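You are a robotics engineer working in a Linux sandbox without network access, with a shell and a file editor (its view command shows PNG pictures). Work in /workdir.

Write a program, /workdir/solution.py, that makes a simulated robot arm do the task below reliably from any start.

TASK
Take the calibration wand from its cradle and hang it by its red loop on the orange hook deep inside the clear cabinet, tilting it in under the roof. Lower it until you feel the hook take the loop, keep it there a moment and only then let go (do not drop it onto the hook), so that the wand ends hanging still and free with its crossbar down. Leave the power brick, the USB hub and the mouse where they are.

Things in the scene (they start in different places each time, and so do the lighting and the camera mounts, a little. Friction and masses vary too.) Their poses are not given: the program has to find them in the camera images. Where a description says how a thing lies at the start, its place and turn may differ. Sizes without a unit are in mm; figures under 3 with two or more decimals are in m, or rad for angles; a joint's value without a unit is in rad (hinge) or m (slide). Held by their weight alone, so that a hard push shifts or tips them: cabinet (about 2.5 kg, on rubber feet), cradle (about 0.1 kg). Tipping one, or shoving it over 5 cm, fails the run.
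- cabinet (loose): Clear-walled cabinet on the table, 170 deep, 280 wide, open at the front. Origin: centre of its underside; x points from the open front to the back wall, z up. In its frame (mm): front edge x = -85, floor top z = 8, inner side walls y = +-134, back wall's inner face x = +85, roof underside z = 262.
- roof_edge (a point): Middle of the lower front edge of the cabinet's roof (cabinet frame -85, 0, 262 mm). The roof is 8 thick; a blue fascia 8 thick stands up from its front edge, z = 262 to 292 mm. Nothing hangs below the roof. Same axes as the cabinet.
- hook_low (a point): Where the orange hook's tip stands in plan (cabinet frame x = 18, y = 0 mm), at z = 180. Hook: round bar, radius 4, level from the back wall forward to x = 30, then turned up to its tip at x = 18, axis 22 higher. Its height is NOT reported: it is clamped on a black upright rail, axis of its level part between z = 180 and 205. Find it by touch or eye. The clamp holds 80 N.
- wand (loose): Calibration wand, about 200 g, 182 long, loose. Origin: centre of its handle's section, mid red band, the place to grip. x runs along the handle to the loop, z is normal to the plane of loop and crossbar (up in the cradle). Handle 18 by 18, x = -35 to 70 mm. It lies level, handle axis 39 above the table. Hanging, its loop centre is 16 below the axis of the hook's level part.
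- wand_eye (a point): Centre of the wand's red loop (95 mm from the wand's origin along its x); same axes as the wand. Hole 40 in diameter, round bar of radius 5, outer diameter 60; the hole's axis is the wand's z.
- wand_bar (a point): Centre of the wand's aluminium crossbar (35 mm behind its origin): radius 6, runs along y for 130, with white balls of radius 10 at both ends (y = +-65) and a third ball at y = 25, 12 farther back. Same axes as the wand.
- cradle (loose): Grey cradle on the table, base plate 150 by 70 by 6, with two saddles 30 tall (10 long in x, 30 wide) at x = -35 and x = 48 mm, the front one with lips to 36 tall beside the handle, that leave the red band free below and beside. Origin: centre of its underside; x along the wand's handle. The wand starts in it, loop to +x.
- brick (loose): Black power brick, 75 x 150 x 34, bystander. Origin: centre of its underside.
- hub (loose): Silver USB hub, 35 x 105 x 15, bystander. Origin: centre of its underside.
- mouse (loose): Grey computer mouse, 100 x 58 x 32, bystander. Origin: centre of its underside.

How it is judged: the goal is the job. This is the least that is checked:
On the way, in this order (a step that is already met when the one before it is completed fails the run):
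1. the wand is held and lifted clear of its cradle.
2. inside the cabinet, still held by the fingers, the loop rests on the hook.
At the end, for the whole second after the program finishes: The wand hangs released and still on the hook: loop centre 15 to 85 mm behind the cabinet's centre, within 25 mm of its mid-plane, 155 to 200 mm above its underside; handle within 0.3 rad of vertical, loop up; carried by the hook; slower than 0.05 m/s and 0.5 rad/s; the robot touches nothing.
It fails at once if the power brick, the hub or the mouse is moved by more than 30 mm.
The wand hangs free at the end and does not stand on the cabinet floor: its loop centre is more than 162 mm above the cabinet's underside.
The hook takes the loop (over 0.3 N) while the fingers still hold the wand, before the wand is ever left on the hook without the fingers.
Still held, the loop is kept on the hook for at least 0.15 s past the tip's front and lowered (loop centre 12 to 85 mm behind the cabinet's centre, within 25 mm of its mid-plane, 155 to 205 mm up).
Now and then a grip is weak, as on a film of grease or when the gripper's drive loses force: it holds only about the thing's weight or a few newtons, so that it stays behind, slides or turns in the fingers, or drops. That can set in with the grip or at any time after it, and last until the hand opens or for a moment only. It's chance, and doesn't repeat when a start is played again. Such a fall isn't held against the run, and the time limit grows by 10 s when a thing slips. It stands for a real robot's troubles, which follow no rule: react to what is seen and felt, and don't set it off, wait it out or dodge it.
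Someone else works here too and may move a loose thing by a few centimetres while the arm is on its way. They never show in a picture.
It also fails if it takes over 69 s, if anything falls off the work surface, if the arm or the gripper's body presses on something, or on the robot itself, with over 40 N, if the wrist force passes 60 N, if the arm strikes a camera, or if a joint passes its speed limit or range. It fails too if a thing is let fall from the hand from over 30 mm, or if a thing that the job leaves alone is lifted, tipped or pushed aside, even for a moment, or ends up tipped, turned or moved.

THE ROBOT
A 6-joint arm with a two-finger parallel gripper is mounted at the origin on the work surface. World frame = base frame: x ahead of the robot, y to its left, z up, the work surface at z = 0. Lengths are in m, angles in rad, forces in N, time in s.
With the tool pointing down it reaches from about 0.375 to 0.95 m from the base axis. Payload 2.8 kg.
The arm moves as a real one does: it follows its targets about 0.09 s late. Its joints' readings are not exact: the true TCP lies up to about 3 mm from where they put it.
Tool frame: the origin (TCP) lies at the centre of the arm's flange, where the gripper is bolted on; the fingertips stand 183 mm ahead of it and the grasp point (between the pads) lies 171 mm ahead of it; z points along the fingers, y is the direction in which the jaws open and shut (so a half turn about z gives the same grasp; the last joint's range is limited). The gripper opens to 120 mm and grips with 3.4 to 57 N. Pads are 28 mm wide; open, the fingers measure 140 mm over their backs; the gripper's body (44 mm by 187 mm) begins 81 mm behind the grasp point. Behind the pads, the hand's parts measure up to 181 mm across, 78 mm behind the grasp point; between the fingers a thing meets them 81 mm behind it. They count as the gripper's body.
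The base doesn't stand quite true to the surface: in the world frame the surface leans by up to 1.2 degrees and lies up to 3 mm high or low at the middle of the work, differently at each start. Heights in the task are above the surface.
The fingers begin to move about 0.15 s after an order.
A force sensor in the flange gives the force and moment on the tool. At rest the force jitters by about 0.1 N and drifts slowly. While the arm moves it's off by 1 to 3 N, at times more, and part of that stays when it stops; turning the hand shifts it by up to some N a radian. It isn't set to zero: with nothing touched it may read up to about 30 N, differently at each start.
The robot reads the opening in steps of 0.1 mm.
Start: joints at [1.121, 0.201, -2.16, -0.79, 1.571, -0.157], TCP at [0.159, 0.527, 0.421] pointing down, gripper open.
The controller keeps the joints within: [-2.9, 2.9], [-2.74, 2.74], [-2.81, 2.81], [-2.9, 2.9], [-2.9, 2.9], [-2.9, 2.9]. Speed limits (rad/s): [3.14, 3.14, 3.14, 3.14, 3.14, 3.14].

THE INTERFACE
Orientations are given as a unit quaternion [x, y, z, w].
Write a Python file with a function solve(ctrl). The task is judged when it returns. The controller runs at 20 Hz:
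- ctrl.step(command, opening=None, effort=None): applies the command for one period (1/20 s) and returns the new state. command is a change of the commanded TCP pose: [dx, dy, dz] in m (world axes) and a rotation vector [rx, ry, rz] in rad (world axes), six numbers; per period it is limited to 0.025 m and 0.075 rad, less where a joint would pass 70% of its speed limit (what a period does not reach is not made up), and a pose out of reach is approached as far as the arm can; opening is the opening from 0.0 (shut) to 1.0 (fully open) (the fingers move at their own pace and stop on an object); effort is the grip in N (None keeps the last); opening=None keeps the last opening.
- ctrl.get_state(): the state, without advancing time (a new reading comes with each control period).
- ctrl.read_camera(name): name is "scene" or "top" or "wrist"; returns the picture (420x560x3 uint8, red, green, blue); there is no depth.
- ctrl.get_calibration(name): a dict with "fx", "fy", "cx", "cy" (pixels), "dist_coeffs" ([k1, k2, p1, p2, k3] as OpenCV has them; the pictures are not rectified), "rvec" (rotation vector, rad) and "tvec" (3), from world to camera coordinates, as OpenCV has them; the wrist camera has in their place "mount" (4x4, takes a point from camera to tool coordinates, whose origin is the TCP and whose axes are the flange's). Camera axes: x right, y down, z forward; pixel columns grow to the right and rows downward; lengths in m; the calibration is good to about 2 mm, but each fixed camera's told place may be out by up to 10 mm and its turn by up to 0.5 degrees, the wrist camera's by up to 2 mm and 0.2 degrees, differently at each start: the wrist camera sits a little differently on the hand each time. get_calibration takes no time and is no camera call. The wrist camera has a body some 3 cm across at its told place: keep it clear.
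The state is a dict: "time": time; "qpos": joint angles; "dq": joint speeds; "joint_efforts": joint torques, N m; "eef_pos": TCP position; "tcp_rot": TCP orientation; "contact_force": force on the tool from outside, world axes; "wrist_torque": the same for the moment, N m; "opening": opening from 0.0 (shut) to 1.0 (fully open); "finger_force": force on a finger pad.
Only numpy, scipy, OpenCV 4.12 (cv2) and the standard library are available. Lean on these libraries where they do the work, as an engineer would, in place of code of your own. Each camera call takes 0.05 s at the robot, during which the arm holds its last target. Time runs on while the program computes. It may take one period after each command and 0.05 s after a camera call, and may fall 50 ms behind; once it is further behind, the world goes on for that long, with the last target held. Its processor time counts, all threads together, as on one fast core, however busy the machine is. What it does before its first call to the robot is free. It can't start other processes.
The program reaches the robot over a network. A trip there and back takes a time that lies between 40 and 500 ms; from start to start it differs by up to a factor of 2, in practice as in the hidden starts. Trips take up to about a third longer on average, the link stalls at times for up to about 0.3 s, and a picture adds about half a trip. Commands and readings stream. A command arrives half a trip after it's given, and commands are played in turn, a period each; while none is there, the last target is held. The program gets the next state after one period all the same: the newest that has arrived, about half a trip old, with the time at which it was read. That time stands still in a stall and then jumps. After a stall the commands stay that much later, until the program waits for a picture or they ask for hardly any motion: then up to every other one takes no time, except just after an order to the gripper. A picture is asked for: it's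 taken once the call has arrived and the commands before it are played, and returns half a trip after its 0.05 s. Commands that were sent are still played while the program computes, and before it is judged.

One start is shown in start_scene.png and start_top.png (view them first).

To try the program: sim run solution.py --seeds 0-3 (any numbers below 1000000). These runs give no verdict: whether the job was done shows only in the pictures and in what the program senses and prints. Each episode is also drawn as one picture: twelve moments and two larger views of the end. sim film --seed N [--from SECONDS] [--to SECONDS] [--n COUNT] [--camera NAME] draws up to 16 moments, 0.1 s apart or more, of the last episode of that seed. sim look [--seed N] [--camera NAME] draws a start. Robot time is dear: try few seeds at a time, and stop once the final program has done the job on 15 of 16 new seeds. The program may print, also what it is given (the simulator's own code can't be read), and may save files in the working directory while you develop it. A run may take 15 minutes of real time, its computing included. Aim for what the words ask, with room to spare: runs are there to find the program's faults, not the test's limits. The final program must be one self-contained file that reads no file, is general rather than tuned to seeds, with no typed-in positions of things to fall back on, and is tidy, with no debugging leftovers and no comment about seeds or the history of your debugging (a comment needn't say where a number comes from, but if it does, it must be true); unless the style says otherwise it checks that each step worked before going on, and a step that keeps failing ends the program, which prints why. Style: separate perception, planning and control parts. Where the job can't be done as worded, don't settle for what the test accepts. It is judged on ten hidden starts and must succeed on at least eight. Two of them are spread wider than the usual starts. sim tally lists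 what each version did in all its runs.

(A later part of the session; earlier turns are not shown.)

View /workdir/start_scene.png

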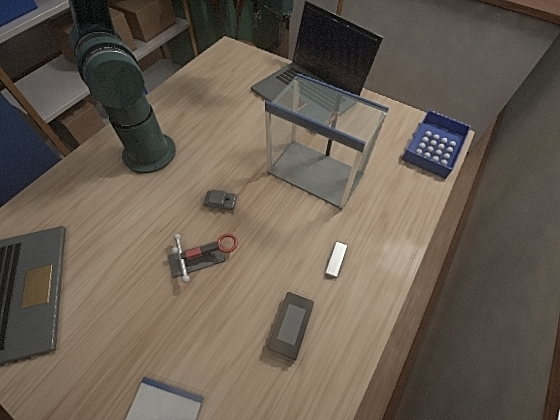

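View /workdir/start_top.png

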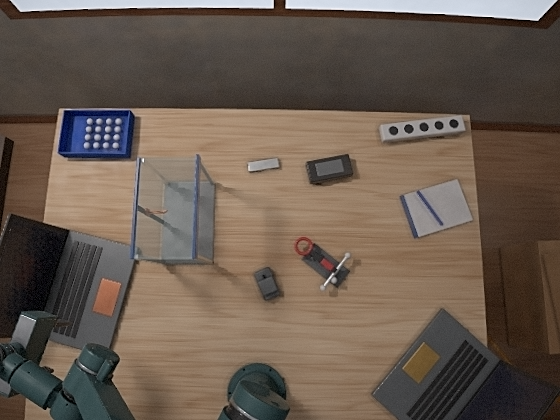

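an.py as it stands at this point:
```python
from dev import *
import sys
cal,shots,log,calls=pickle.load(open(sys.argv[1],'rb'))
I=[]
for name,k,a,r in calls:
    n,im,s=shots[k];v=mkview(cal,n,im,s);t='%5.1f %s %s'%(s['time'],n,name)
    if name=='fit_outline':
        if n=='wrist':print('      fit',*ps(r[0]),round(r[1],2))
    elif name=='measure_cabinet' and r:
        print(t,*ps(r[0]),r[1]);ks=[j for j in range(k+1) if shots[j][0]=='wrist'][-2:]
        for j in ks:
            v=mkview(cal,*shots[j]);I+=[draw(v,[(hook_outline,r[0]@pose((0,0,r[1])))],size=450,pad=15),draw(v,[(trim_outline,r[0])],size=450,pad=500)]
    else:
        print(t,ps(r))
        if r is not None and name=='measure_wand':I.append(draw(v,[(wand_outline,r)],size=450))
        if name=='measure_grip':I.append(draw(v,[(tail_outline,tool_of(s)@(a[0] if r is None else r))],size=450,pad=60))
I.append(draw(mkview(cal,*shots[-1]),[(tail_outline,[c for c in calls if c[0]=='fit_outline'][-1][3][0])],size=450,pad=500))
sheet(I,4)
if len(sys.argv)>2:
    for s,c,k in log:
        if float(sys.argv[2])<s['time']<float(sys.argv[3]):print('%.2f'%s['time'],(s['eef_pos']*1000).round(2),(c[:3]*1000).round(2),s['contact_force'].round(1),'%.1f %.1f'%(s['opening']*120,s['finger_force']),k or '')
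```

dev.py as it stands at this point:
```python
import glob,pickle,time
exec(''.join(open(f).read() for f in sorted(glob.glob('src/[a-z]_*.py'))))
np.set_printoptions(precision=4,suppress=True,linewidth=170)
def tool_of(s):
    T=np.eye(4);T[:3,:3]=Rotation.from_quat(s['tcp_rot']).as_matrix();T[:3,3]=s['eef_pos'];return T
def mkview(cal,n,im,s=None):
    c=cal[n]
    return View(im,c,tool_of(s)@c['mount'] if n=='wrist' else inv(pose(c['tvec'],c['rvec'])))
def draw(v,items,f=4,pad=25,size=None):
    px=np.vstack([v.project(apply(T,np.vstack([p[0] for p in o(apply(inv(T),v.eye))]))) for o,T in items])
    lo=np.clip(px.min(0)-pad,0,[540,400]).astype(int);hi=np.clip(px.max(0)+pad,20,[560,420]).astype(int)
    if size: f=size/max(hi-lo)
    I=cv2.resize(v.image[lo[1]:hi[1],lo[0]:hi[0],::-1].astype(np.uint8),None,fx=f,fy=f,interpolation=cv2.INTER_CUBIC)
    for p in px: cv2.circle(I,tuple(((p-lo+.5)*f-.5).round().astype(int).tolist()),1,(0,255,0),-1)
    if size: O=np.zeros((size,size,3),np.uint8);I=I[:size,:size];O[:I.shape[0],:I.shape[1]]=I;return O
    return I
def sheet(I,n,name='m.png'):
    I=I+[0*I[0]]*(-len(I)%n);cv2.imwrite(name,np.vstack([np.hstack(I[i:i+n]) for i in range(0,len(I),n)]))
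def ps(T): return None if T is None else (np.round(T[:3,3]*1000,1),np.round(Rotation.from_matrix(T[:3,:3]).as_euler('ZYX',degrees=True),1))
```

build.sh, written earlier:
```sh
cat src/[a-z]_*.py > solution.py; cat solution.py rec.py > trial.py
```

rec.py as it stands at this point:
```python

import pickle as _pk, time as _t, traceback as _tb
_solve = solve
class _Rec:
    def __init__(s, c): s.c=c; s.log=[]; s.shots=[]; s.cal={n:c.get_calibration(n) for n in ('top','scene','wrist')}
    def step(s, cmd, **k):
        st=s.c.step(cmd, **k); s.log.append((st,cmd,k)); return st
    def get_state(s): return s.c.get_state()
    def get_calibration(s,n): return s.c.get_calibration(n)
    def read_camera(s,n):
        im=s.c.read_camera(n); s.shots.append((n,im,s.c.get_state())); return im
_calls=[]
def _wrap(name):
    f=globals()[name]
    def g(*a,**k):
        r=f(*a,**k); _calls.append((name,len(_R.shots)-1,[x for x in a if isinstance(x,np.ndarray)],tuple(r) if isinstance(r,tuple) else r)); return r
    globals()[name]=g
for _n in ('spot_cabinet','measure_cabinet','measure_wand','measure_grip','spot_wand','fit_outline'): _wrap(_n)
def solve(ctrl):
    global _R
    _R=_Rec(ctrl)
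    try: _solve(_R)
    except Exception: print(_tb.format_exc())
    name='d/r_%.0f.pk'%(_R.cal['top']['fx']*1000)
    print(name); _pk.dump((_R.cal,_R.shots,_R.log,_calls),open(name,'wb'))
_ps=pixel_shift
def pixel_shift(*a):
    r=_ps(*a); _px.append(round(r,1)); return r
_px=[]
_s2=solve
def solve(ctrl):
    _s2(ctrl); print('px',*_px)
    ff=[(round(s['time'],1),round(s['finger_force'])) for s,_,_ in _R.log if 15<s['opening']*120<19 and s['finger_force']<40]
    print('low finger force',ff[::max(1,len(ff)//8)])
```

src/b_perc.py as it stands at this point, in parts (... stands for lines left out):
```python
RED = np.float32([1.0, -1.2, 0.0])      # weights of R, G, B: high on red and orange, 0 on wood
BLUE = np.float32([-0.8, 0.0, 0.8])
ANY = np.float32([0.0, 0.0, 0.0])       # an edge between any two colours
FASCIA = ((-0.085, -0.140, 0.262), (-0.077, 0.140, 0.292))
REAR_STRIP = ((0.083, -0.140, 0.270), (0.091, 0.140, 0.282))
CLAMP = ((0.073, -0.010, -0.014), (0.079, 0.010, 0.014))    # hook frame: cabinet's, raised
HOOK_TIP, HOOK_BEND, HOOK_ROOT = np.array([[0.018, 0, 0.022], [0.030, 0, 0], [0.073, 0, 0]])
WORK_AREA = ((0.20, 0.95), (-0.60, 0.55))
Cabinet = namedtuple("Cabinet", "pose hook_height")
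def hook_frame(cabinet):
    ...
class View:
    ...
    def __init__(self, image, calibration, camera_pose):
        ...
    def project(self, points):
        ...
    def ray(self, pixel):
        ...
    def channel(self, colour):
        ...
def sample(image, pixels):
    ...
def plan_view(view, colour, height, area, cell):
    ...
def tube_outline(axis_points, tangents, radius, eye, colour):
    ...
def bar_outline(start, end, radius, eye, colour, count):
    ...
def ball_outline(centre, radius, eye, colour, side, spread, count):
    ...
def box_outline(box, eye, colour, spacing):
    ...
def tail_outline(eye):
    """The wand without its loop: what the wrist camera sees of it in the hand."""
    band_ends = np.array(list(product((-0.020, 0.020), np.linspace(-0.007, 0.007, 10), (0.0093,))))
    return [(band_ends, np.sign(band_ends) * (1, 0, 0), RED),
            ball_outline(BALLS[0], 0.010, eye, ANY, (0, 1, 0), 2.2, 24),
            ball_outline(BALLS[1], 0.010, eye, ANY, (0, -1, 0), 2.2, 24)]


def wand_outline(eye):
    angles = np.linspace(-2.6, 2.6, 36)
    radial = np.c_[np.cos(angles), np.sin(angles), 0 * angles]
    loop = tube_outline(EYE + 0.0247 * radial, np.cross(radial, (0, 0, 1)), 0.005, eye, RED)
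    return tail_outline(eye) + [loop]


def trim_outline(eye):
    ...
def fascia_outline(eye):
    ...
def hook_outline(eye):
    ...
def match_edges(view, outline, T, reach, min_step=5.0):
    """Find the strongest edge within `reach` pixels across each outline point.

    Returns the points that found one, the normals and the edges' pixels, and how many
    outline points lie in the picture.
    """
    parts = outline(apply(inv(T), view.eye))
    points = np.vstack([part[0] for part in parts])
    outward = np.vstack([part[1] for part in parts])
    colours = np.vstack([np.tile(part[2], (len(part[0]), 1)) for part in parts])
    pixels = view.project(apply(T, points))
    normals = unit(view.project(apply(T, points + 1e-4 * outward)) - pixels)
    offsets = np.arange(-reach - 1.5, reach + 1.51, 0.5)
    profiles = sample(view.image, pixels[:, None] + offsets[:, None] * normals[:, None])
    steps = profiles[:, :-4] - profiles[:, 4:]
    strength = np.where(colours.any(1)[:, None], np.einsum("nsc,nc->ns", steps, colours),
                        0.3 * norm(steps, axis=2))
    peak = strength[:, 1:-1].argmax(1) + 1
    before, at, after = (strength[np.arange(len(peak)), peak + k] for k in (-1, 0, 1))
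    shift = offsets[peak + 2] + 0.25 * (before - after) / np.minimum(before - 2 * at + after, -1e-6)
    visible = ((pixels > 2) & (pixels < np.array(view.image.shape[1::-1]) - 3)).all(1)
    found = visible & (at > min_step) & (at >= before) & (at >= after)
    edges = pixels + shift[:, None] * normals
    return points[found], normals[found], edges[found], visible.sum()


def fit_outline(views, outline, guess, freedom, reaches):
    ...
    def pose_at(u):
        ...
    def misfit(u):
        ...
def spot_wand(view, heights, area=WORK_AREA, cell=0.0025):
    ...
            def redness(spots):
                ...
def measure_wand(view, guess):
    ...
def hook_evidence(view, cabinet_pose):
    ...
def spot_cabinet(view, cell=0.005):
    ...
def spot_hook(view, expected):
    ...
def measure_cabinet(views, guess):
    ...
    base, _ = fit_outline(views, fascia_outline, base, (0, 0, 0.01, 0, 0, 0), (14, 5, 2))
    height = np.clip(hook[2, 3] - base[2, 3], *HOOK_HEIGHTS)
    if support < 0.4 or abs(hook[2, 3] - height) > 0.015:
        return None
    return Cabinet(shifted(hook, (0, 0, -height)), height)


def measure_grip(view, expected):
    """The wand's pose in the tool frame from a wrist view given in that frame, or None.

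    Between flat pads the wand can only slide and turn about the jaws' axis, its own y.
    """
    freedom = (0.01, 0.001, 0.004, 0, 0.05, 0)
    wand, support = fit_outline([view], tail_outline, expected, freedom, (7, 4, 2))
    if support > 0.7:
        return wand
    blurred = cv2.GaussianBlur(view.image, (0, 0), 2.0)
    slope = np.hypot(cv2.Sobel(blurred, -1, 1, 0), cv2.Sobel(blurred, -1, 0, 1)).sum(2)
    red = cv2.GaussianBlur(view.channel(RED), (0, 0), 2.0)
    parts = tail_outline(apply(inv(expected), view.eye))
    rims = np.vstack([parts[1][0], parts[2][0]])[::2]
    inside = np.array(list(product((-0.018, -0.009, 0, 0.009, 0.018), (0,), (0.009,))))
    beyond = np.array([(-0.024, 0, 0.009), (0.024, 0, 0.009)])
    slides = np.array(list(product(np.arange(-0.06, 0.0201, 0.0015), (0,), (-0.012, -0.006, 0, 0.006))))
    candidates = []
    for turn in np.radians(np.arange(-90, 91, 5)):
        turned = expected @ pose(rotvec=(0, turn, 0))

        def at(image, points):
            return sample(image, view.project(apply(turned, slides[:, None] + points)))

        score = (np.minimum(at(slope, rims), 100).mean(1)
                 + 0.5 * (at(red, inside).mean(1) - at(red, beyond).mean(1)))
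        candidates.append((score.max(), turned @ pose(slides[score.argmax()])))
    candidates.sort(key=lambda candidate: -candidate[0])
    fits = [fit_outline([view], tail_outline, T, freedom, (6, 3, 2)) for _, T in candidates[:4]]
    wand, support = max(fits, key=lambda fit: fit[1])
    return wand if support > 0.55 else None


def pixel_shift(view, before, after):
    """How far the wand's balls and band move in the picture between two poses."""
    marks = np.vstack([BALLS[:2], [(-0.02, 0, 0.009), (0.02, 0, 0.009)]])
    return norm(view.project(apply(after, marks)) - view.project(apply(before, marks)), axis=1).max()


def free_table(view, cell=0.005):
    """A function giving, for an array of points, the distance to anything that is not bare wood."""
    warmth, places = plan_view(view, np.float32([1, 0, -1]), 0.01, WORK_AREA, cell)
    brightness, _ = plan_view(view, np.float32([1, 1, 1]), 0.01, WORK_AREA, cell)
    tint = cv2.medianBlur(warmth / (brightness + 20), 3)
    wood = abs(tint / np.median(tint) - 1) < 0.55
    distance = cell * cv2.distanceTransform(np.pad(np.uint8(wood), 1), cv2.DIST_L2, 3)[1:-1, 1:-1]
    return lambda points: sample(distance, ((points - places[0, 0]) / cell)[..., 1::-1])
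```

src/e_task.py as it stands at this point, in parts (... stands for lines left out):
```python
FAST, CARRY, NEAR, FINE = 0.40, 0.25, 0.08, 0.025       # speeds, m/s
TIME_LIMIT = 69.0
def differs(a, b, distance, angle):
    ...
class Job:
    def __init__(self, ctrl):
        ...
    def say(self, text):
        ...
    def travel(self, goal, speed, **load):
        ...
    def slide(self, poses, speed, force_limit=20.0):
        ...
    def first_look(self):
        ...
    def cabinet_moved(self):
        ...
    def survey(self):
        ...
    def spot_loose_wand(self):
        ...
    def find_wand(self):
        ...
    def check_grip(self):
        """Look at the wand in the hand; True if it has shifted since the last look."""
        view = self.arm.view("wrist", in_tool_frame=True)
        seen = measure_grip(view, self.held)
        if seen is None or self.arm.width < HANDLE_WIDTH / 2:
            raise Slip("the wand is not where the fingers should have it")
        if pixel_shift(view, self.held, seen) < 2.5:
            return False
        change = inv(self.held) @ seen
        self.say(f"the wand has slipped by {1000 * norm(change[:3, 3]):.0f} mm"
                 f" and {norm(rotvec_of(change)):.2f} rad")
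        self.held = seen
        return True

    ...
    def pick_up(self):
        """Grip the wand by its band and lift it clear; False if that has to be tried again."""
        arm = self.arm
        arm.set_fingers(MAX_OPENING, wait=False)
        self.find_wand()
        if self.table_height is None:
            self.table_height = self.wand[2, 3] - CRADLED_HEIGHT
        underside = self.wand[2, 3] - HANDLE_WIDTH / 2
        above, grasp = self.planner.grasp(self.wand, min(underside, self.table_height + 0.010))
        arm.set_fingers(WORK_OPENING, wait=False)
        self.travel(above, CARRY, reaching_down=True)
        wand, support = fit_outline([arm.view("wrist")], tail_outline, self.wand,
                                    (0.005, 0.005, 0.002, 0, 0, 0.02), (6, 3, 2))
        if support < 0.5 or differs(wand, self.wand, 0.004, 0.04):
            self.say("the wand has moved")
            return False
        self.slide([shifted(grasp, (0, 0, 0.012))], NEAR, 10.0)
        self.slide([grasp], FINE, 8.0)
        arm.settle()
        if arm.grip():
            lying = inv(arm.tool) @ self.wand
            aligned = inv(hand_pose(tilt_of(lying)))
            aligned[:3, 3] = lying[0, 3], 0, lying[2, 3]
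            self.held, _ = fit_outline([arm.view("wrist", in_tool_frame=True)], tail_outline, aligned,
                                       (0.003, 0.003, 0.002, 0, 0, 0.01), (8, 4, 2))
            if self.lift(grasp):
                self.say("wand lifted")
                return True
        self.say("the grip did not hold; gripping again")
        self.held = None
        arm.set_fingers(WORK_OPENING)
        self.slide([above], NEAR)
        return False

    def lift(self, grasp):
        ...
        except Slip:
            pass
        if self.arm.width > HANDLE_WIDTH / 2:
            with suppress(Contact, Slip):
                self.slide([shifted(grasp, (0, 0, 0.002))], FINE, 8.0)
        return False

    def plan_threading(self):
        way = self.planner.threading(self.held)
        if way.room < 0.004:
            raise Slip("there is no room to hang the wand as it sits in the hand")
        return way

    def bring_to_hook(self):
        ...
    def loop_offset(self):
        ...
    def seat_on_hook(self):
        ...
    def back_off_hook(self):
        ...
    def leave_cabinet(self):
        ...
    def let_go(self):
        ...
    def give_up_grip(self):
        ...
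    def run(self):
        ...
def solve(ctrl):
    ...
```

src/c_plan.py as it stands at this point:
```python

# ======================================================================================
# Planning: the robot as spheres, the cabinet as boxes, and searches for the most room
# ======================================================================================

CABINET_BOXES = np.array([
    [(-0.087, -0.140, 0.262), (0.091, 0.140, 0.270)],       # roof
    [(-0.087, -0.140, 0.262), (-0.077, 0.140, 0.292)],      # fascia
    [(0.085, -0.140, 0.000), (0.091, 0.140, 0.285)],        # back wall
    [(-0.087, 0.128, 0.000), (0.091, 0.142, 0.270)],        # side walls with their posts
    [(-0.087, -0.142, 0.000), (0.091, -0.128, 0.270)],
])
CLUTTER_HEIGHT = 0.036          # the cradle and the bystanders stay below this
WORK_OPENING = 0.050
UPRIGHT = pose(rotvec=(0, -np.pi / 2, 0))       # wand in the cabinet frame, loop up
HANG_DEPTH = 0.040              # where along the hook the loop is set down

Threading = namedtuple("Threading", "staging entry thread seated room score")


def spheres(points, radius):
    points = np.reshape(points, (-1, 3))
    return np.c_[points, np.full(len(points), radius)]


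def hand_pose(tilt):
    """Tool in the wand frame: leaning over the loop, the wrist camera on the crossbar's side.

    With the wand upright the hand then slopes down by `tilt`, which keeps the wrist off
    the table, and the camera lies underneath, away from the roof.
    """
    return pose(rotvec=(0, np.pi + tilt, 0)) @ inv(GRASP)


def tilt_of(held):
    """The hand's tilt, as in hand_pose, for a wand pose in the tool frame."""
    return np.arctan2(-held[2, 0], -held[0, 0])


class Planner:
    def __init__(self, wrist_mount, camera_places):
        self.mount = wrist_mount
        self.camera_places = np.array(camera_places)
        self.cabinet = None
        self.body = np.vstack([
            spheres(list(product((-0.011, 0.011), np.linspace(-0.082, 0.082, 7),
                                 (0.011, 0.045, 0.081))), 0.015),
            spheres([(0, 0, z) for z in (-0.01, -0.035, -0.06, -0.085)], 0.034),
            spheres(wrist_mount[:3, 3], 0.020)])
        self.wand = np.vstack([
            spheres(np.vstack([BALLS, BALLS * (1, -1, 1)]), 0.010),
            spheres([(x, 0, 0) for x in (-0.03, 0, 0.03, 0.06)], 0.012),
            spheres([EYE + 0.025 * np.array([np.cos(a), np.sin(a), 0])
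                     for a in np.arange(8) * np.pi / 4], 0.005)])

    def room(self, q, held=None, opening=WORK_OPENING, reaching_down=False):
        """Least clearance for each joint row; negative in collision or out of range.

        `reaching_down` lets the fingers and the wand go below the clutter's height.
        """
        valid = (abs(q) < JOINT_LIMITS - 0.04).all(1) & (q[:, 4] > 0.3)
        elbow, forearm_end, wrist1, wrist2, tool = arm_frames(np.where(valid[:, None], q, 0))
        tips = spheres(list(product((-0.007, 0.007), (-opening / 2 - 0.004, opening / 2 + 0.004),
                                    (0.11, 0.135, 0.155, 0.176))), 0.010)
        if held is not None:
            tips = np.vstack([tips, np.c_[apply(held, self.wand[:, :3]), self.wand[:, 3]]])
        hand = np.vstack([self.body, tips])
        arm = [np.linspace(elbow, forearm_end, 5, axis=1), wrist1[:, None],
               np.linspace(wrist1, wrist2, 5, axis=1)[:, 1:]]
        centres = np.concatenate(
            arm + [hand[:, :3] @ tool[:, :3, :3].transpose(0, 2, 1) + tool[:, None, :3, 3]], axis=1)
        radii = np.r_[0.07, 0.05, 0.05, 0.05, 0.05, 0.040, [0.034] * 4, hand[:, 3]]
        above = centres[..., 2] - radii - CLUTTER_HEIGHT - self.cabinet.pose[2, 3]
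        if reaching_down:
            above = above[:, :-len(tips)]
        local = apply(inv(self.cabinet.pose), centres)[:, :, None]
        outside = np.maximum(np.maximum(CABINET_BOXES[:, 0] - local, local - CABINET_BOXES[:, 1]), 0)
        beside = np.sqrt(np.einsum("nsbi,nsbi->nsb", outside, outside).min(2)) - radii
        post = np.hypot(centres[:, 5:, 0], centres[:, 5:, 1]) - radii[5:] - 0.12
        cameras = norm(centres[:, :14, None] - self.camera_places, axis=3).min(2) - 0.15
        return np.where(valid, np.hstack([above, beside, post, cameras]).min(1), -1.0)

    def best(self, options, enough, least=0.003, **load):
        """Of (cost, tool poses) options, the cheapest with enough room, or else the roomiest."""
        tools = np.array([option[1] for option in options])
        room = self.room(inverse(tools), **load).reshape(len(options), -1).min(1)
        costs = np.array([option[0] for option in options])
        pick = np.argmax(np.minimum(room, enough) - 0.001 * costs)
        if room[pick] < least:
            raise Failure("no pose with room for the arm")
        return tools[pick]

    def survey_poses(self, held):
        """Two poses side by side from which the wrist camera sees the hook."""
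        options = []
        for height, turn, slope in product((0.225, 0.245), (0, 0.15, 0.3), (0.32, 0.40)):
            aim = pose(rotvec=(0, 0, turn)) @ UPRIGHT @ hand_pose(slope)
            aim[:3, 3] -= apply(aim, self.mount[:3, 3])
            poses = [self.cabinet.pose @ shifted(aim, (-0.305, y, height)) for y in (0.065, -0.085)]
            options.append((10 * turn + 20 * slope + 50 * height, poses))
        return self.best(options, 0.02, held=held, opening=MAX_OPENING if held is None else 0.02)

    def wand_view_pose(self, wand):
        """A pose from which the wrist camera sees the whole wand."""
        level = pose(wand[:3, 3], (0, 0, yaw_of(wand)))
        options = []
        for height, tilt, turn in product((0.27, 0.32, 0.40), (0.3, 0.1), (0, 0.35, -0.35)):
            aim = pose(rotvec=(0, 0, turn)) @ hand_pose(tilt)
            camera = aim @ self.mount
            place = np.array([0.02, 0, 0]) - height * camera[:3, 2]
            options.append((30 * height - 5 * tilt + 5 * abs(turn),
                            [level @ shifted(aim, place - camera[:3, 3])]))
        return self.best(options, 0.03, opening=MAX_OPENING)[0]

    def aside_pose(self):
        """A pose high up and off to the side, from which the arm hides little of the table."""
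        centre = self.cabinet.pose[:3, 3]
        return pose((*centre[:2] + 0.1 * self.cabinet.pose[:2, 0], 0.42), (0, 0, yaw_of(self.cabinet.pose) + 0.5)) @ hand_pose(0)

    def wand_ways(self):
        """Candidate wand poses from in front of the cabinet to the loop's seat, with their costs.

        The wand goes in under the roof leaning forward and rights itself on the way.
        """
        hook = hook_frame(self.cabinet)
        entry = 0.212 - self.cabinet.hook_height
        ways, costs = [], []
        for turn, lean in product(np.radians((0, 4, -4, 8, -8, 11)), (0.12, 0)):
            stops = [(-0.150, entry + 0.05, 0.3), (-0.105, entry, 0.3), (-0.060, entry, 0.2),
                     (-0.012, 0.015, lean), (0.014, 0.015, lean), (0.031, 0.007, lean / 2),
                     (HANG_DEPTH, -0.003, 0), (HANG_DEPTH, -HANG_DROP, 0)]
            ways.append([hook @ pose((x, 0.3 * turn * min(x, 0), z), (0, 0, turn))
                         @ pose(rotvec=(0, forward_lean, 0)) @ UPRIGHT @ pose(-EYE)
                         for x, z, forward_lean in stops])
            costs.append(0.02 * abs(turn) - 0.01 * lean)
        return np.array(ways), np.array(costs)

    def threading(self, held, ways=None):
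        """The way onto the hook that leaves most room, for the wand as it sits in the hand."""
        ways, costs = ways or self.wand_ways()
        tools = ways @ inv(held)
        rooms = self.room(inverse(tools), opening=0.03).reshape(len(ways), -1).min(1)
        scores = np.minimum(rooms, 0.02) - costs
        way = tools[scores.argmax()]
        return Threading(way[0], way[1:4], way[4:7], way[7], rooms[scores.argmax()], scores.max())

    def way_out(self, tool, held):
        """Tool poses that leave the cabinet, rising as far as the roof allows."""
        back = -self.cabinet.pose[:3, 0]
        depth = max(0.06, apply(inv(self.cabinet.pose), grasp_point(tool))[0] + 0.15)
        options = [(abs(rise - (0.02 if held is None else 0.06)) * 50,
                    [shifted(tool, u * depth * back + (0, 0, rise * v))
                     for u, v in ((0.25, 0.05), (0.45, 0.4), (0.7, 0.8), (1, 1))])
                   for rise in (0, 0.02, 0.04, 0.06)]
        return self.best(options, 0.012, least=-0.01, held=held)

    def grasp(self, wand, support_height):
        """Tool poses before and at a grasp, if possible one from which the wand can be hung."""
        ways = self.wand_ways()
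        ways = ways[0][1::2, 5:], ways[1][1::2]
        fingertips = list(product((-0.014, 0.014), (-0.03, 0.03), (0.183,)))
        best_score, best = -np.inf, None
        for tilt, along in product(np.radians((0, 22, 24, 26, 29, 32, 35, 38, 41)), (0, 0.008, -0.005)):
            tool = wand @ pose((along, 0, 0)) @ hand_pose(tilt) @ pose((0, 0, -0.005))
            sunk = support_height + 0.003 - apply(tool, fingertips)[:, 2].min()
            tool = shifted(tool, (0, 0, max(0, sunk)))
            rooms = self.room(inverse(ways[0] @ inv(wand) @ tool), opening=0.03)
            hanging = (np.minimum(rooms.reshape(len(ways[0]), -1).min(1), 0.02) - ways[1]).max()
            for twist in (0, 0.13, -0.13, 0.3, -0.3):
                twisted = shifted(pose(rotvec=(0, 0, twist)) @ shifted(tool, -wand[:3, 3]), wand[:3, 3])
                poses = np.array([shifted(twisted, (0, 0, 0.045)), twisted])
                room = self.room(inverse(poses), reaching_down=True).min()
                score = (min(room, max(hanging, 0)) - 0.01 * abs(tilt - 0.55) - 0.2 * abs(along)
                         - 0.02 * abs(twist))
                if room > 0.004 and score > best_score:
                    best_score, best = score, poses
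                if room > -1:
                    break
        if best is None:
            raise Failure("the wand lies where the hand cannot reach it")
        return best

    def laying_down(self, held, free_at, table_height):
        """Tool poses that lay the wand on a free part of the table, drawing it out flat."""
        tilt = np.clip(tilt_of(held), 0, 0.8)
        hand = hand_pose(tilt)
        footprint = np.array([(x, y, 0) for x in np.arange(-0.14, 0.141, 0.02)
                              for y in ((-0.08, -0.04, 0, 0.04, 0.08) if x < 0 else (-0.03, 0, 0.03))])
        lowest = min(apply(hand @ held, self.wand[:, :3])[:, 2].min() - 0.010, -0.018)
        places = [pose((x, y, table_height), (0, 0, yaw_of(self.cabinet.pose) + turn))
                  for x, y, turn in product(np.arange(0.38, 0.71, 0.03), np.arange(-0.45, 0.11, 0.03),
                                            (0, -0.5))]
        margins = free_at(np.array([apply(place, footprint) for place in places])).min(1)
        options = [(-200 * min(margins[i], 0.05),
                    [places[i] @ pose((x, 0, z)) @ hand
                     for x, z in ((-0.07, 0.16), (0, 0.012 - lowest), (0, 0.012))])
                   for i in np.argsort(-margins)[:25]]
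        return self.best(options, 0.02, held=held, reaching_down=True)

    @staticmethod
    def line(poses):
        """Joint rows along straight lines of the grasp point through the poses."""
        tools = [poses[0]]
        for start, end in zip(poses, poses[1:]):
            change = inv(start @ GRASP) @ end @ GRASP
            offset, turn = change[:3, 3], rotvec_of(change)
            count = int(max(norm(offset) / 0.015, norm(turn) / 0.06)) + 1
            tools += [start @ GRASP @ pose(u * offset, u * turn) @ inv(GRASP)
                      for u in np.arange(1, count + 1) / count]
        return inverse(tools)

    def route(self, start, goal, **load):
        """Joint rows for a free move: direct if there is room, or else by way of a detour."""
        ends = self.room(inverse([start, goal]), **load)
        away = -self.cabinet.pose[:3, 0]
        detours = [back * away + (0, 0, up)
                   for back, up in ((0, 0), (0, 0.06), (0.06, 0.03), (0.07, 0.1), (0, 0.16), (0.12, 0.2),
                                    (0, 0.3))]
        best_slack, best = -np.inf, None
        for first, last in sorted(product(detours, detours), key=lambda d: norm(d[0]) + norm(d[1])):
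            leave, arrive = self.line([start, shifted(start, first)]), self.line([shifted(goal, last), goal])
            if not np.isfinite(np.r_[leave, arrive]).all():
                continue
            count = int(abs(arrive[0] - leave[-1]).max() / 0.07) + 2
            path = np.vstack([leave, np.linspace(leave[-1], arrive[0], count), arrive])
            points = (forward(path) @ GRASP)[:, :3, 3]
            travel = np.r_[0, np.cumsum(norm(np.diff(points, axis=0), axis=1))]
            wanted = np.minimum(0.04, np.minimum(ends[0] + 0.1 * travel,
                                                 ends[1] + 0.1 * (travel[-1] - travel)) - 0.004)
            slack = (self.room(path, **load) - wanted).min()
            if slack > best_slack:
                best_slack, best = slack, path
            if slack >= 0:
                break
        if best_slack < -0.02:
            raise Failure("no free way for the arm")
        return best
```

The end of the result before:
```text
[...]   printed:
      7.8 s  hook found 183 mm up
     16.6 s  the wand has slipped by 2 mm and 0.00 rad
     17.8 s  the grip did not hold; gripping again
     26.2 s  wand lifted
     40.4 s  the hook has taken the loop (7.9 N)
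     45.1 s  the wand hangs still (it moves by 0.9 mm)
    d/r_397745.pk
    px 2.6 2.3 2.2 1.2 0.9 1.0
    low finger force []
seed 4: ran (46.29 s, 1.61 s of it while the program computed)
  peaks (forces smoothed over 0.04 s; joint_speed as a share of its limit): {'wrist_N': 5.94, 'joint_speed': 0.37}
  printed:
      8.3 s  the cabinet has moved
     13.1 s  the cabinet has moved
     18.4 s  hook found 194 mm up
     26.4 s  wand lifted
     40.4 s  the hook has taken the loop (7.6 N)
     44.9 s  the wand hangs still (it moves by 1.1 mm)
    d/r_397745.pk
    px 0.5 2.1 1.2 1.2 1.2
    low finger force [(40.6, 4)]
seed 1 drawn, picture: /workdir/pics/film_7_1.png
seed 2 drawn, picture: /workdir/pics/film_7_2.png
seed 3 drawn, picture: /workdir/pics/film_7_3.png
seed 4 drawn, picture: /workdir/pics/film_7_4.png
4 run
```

```bash
cd /workdir; sed -i "s|name='d/r_%.0f.pk'%(_R.cal\['top'\]\['fx'\]\*1000)|name='d/r_%04d_%03d.pk'%(abs(_R.cal['top']['tvec'].sum())*1e6%1e4,_t.time()%1000)|" rec.py; sh build.sh; sim film --seed 2 --from 15 --to 21 --n 12 --camera wrist; sim film --seed 2 --from 19 --to 43 --n 16; python3 an.py d/r_397745.pk | grep -v '  fit' | head -30
```

View /workdir/pics/film_7_2.png

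View /workdir/m.png

```text
picture: /workdir/pics/part_0_2.png
picture: /workdir/pics/part_1_2.png
  0.1 top spot_cabinet (array([594.1, 151.3,   0. ]), array([87.4,  0. ,  0. ]))
  0.1 top spot_wand (array([ 528.7, -268.1,   39. ]), array([34.,  0.,  0.]))
  5.2 top spot_cabinet (array([581.2, 172.5,   0. ]), array([87.5,  0. ,  0. ]))
  5.4 scene spot_cabinet (array([579.2, 176.5,   0. ]), array([88.4,  0. ,  0. ]))
  7.6 wrist measure_cabinet [577.4 181.8   0.3] [87.5  0.   0. ] 0.18257976728198694
  7.8 top spot_cabinet (array([581.2, 172.5,   0. ]), array([87.5,  0. ,  0. ]))
 10.7 wrist spot_wand (array([ 528.6, -260.8,   39. ]), array([36.,  0.,  0.]))
 10.7 wrist measure_wand (array([ 527.8, -261. ,   35.3]), array([35.6, -2.4,  0.9]))
 16.6 wrist measure_grip (array([ -3.6,  -0.4, 177.9]), array([-179.3,   33. , -179.6]))
 20.6 wrist spot_wand (array([ 528.1, -259.6,   39. ]), array([36.,  0.,  0.]))
 20.6 wrist measure_wand (array([ 525.9, -258.4,   35.3]), array([35.1, -2.5,  1.1]))
 26.2 wrist measure_grip (array([ -3.9,  -0.6, 177.8]), array([-178.9,   33.3, -179.4]))
 29.2 wrist measure_grip (array([ -4.3,   0.7, 178.7]), array([-178.9,   30.9, -179.4]))
 29.5 top spot_cabinet (array([581.3, 172.5,   0. ]), array([87.5,  0. ,  0. ]))
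 32.7 top spot_cabinet (array([581.7, 173. ,   0. ]), array([87.5,  0. ,  0. ]))
 32.9 wrist measure_grip (array([ -5. ,  -0. , 180.5]), array([-178.9,   30.5, -179.4]))
 36.5 wrist measure_grip (array([ -5. ,   0.1, 180.8]), array([-178.9,   30.2, -179.4]))
 40.4 wrist measure_grip (array([ -5.1,  -0. , 181.3]), array([-178.9,   29.7, -179.4]))
```

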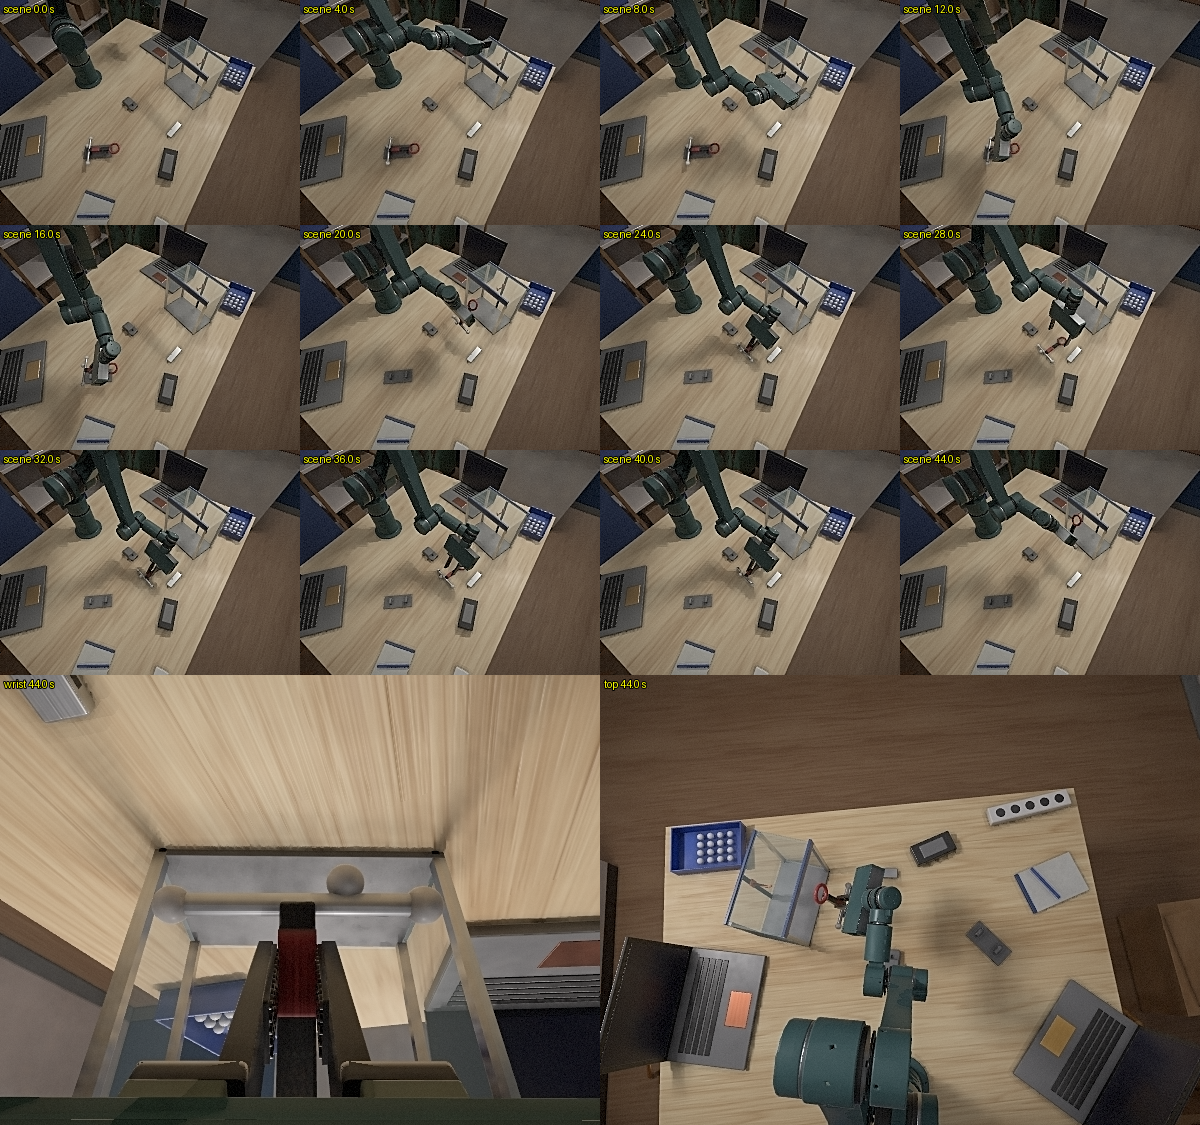

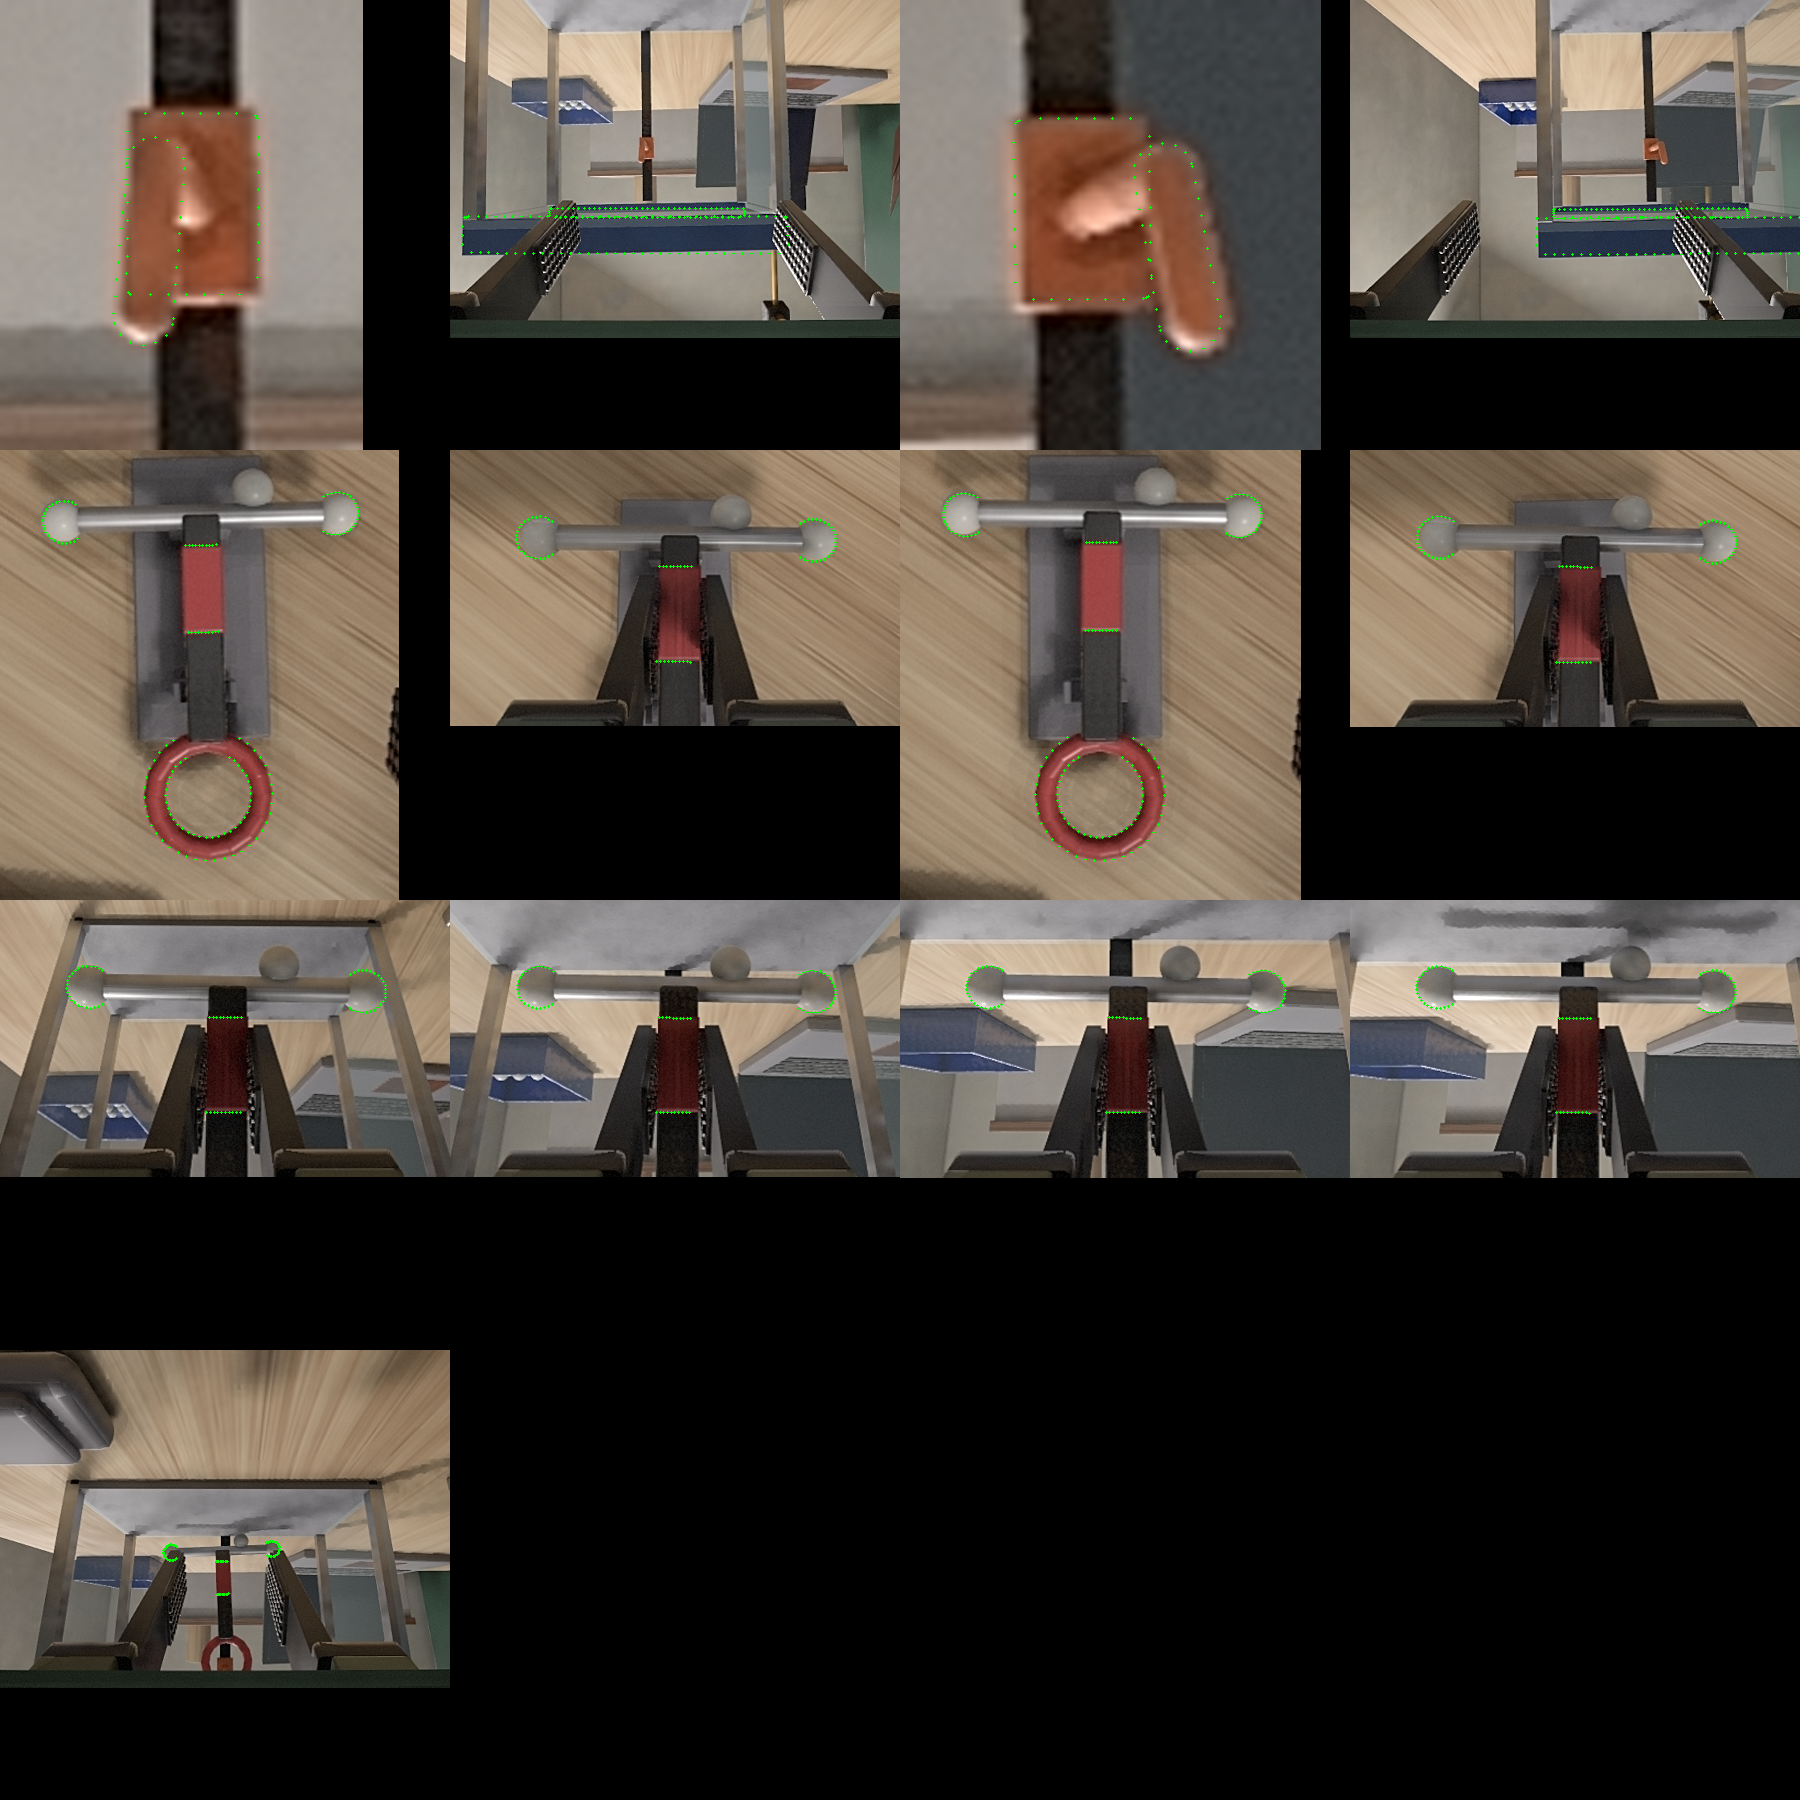

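```bash
cd /workdir; cp d/r_397745.pk d/s3.pk; python3 - <<'E'
s=open('src/b_perc.py').read()
a=s.index("    band_ends =");b=s.index("def wand_outline")
s=s[:a]+'''    ends = np.array(list(product((-0.020, 0.020), np.linspace(-0.007, 0.007, 10), (0.0093,))))
    sides = np.array(list(product(np.linspace(-0.018, 0.018, 8), (-0.0092, 0.0092), (0.009,))))
    return [(ends, np.sign(ends) * (1, 0, 0), RED),
            (sides, np.sign(sides) * (0, 1, 0), RED),
            bar_outline((-0.035, 0.038, 0), (-0.035, 0.053, 0), 0.006, eye, ANY, 4),
            bar_outline((-0.035, -0.038, 0), (-0.035, -0.053, 0), 0.006, eye, ANY, 4),
            ball_outline(BALLS[0], 0.010, eye, ANY, (0, 1, 0), 2.2, 24),
            ball_outline(BALLS[1], 0.010, eye, ANY, (0, -1, 0), 2.2, 24)]


'''+s[b:]
s=s.replace("0.3 * norm(steps, axis=2)","0.4 * norm(steps, axis=2)")
s=s.replace("rims = np.vstack([parts[1][0], parts[2][0]])[::2]","rims = np.vstack([part[0] for part in parts[2:]])[::2]")
open('src/b_perc.py','w').write(s)
E
cat > t.py <<'E'
from dev import *
for f in ['d/s3.pk']:
  cal,shots,log,calls=pickle.load(open(f,'rb'))
  for c in calls:
    if c[0]=='measure_wand':
        v=mkview(cal,*shots[c[1]]);print(ps(measure_wand(v,c[3])))
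  cs=[c for c in calls if c[0]=='measure_grip'][1:]
  H=cs[0][2][0]
  for c in cs:
    v=View(shots[c[1]][1],cal['wrist'],cal['wrist']['mount'])
    if c is cs[0]:H,s=fit_outline([v],tail_outline,H,(.003,.003,.002,.02,0,.01),(8,4,2));print(ps(H),s)
    def sup(T):
        p,n,e,N=match_edges(v,tail_outline,T,2);return round((abs(((v.project(apply(T,p))-e)*n).sum(1))<1.2).sum()/N,2)
    T,s=fit_outline([v],tail_outline,H,(0.01, 0.001, 0.004, 0, 0.05, 0),(7,4,2))
    print(*ps(T),round(s,2),sup(H),round(pixel_shift(v,H,T),1),'|',[sup(H@pose(rotvec=(0,a,0))) for a in(-.15,-.08,.08,.15)],[sup(H@pose((a,0,0))) for a in(-.002,-.001,.02)])
cal,shots,log=pickle.load(open('d/p2.pk','rb'))
for s in shots[:3]:print(ps(measure_wand(mkview(cal,'wrist',s[1]['wrist'],s[0]),pose((.455,-.245,.04),(0,0,.6)))))
E
python3 t.py
```

```text
(array([ 527.7, -261. ,   36.4]), array([35.6, -1.7, -0.5]))
(array([ 525.8, -258.4,   36.4]), array([35.1, -2. , -0.1]))
(array([ -3.6,   1.3, 177.7]), array([-179.8,   32.9,  177.1])) 0.78
[ -3.6   1.2 177.7] [-179.8   32.6  177.1] 0.78 0.79 0.3 | [np.float64(0.41), np.float64(0.43), np.float64(0.47), np.float64(0.26)] [np.float64(0.29), np.float64(0.28), np.float64(0.17)]
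[ -4.9   1.7 180.4] [-179.7   30.3  177.2] 0.69 0.7 2.0 | [np.float64(0.22), np.float64(0.36), np.float64(0.52), np.float64(0.32)] [np.float64(0.24), np.float64(0.4), np.float64(0.18)]
[ -5.3   1.7 181.2] [-179.6   29.1  177.3] 0.78 0.75 2.0 | [np.float64(0.26), np.float64(0.33), np.float64(0.59), np.float64(0.36)] [np.float64(0.22), np.float64(0.45), np.float64(0.17)]
[ -4.9   1.8 180.5] [-179.7   30.3  177.2] 0.76 0.7 2.3 | [np.float64(0.28), np.float64(0.36), np.float64(0.56), np.float64(0.32)] [np.float64(0.23), np.float64(0.38), np.float64(0.25)]
[ -5.1   1.7 181.3] [-179.7   29.8  177.2] 0.83 0.71 2.4 | [np.float64(0.2), np.float64(0.37), np.float64(0.56), np.float64(0.4)] [np.float64(0.31), np.float64(0.36), np.float64(0.26)]
(array([ 454.7, -249.3,   40.7]), array([35.4,  0.6,  0.4]))
(array([ 455. , -249.1,   40.8]), array([35.4,  0.6,  0.5]))
(array([ 455.2, -249.2,   41.6]), array([35.4,  0.6,  0.3]))
```

```bash
cd /workdir; python3 - <<'E'
s=open('src/b_perc.py').read()
a=s.index("def measure_grip");b=s.index("    blurred = ")
s=s[:a]+'''def outline_support(view, outline, T):
    points, normals, edges, count = match_edges(view, outline, T, 2)
    return (abs(((view.project(apply(T, points)) - edges) * normals).sum(1)) < 1.2).sum() / max(1, count)


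def measure_grip(view, expected):
    """The wand's pose in the tool frame from a wrist view given in that frame.

    Returns `expected` itself unless another pose explains the picture clearly better, and
    None if none does. Between flat pads the wand can only slide and turn about its own y.
    """
    freedom = (0.01, 0.001, 0.004, 0, 0.05, 0)
    unchanged = outline_support(view, tail_outline, expected)
    fits = [fit_outline([view], tail_outline, expected, freedom, (7, 4, 2))]
    if max(unchanged, fits[0][1]) < 0.6:
        fits += [fit_outline([view], tail_outline, guess, freedom, (6, 3, 2))
                 for guess in slipped_guesses(view, expected)]
    wand, support = max(fits, key=lambda fit: fit[1])
    if unchanged > max(0.35, support - 0.2):
        return expected
    return wand if support > 0.45 else None


def slipped_guesses(view, expected):
    """The likeliest few poses among all slides and turns of the wand in the fingers."""
'''+s[b:]
a=s.index("    fits = [fit_outline([view], tail_outline, T, freedom, (6, 3, 2)) for _");b=s.index("def free_table")
s=s[:a]+'''    return [guess for _, guess in candidates[:5]]


'''+s[b:]
open('src/b_perc.py','w').write(s)

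s=open('src/e_task.py').read()
a=s.index("        view = self.arm.view(\"wrist\", in_tool");b=s.index("        change = inv(self.held) @ seen")
s=s[:a]+'''        seen = measure_grip(self.arm.view("wrist", in_tool_frame=True), self.held)
        if seen is None or self.arm.width < HANDLE_WIDTH / 2:
            raise Slip("the wand is not where the fingers should have it")
        if seen is self.held:
            return False
'''+s[b:]
a=s.index("        self.slide([shifted(grasp, (0, 0, 0.012))]");b=s.index("    def plan_threading")
s=s[:a]+'''        self.descend(grasp)
        grasp = arm.target
        if arm.grip() and self.lift():
            self.say("wand lifted")
            return True
        self.say("the grip did not hold; gripping again")
        if arm.width > HANDLE_WIDTH / 2:
            with suppress(Contact, Slip):
                self.slide([shifted(grasp, (0, 0, 0.002))], FINE, 8.0)
        self.held = None
        arm.set_fingers(WORK_OPENING)
        self.slide([above], NEAR)
        return False

    def descend(self, grasp):
        """Lower the open fingers around the handle, feeling for the table if it is close."""
        if grasp_point(grasp)[2] > self.table_height + 0.032:
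            self.slide([grasp], NEAR / 2, 8.0)
        else:
            self.slide([shifted(grasp, (0, 0, 0.006))], NEAR / 2, 8.0)
            if self.arm.lower_until_touch(0.007, 0.006, 3.0) > 2.0:
                self.slide([shifted(self.arm.tool, (0, 0, 0.002))], FINE, 40.0)
        self.arm.settle()

    def lift(self):
        """Lift the gripped wand a little; False if it does not come along as it lay."""
        lying = inv(self.arm.tool) @ self.wand
        self.held = inv(hand_pose(tilt_of(lying)))
        self.held[:3, 3] = lying[0, 3], 0, lying[2, 3]
        try:
            self.slide([shifted(self.arm.target, (0, 0, 0.025))], NEAR)
        except Slip:
            return False
        self.arm.settle()
        view = self.arm.view("wrist", in_tool_frame=True)
        seen, support = fit_outline([view], tail_outline, self.held, (0.003, 0.003, 0.002, 0.01, 0, 0.01),
                                    (9, 5, 3, 2))
        if support < 0.45 or differs(self.held, seen, 0.007, 0.15):
            return False
        self.held = seen
        return not self.check_grip()

'''+s[b:]
open('src/e_task.py','w').write(s)
s=open('src/c_plan.py').read()
s=s.replace("np.argsort(-margins)[:25]","np.argsort(-margins)[:100]").replace("return self.best(options, 0.02, held=held, reaching_down=True)","return self.best(options, 0.02, least=-0.02, held=held, reaching_down=True)")
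s=s.replace("options = [(-200 * min(margins[i], 0.05),","options = [(-400 * min(margins[i], 0.05),")
open('src/c_plan.py','w').write(s)
r=open('rec.py').read()
r=r[:r.index("_ps=pixel_shift")]+r[r.index("_s2=solve"):].replace("; print('px',*_px)","")
open('rec.py','w').write(r)
E
sh build.sh; sim run trial.py --seeds 2,4,5,6
```

```text
seed 2: ran (35.69 s, 0.61 s of it while the program computed)
  peaks (forces smoothed over 0.04 s; joint_speed as a share of its limit): {'wrist_N': 2.69, 'joint_speed': 0.43}
  printed:
      7.8 s  hook found 196 mm up
     11.9 s  the wand has moved
     17.6 s  the grip did not hold; gripping again
     21.7 s  the wand has moved
     24.4 s  the wand has moved
     30.4 s  the grip did not hold; gripping again
     34.4 s  the wand has moved
     34.4 s  stopped: too many attempts have gone wrong
    d/r_8580_538.pk
    low finger force [(17.0, 17), (17.1, 17), (17.3, 17), (17.4, 17), (17.6, 17), (29.9, 8), (30.0, 8), (30.1, 8), (30.3, 8)]
seed 4: ran (19.76 s, 1.14 s of it while the program computed)
  peaks (forces smoothed over 0.04 s; joint_speed as a share of its limit): {'wrist_N': 5.69, 'joint_speed': 0.35}
  printed:
      8.2 s  the cabinet has moved
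     13.0 s  the cabinet has moved
     18.3 s  the cabinet has moved
     18.3 s  stopped: the hook could not be measured
    d/r_6932_527.pk
    low finger force []
seed 5: ran (34.32 s, 0.3 s of it while the program computed)
  peaks (forces smoothed over 0.04 s; joint_speed as a share of its limit): {'wrist_N': 5.89, 'joint_speed': 0.35}
  printed:
      7.0 s  hook found 183 mm up
     15.1 s  wand lifted
     28.8 s  the hook has taken the loop (7.5 N)
     33.0 s  the wand hangs still (it moves by 0.8 mm)
    d/r_2852_535.pk
    low finger force []
seed 6: ran (33.89 s, 0.47 s of it while the program computed)
  peaks (forces smoothed over 0.04 s; joint_speed as a share of its limit): {'wrist_N': 5.77, 'joint_speed': 0.37}
  printed:
      7.5 s  hook found 204 mm up
     15.3 s  wand lifted
     28.4 s  the hook has taken the loop (8.0 N)
     32.6 s  the wand hangs still (it moves by 1.1 mm)
    d/r_4289_534.pk
    low finger force []
seed 2 drawn, picture: /workdir/pics/film_11_2.png
seed 4 drawn, picture: /workdir/pics/film_11_4.png
seed 5 drawn, picture: /workdir/pics/film_11_5.png
seed 6 drawn, picture: /workdir/pics/film_11_6.png
4 run
```

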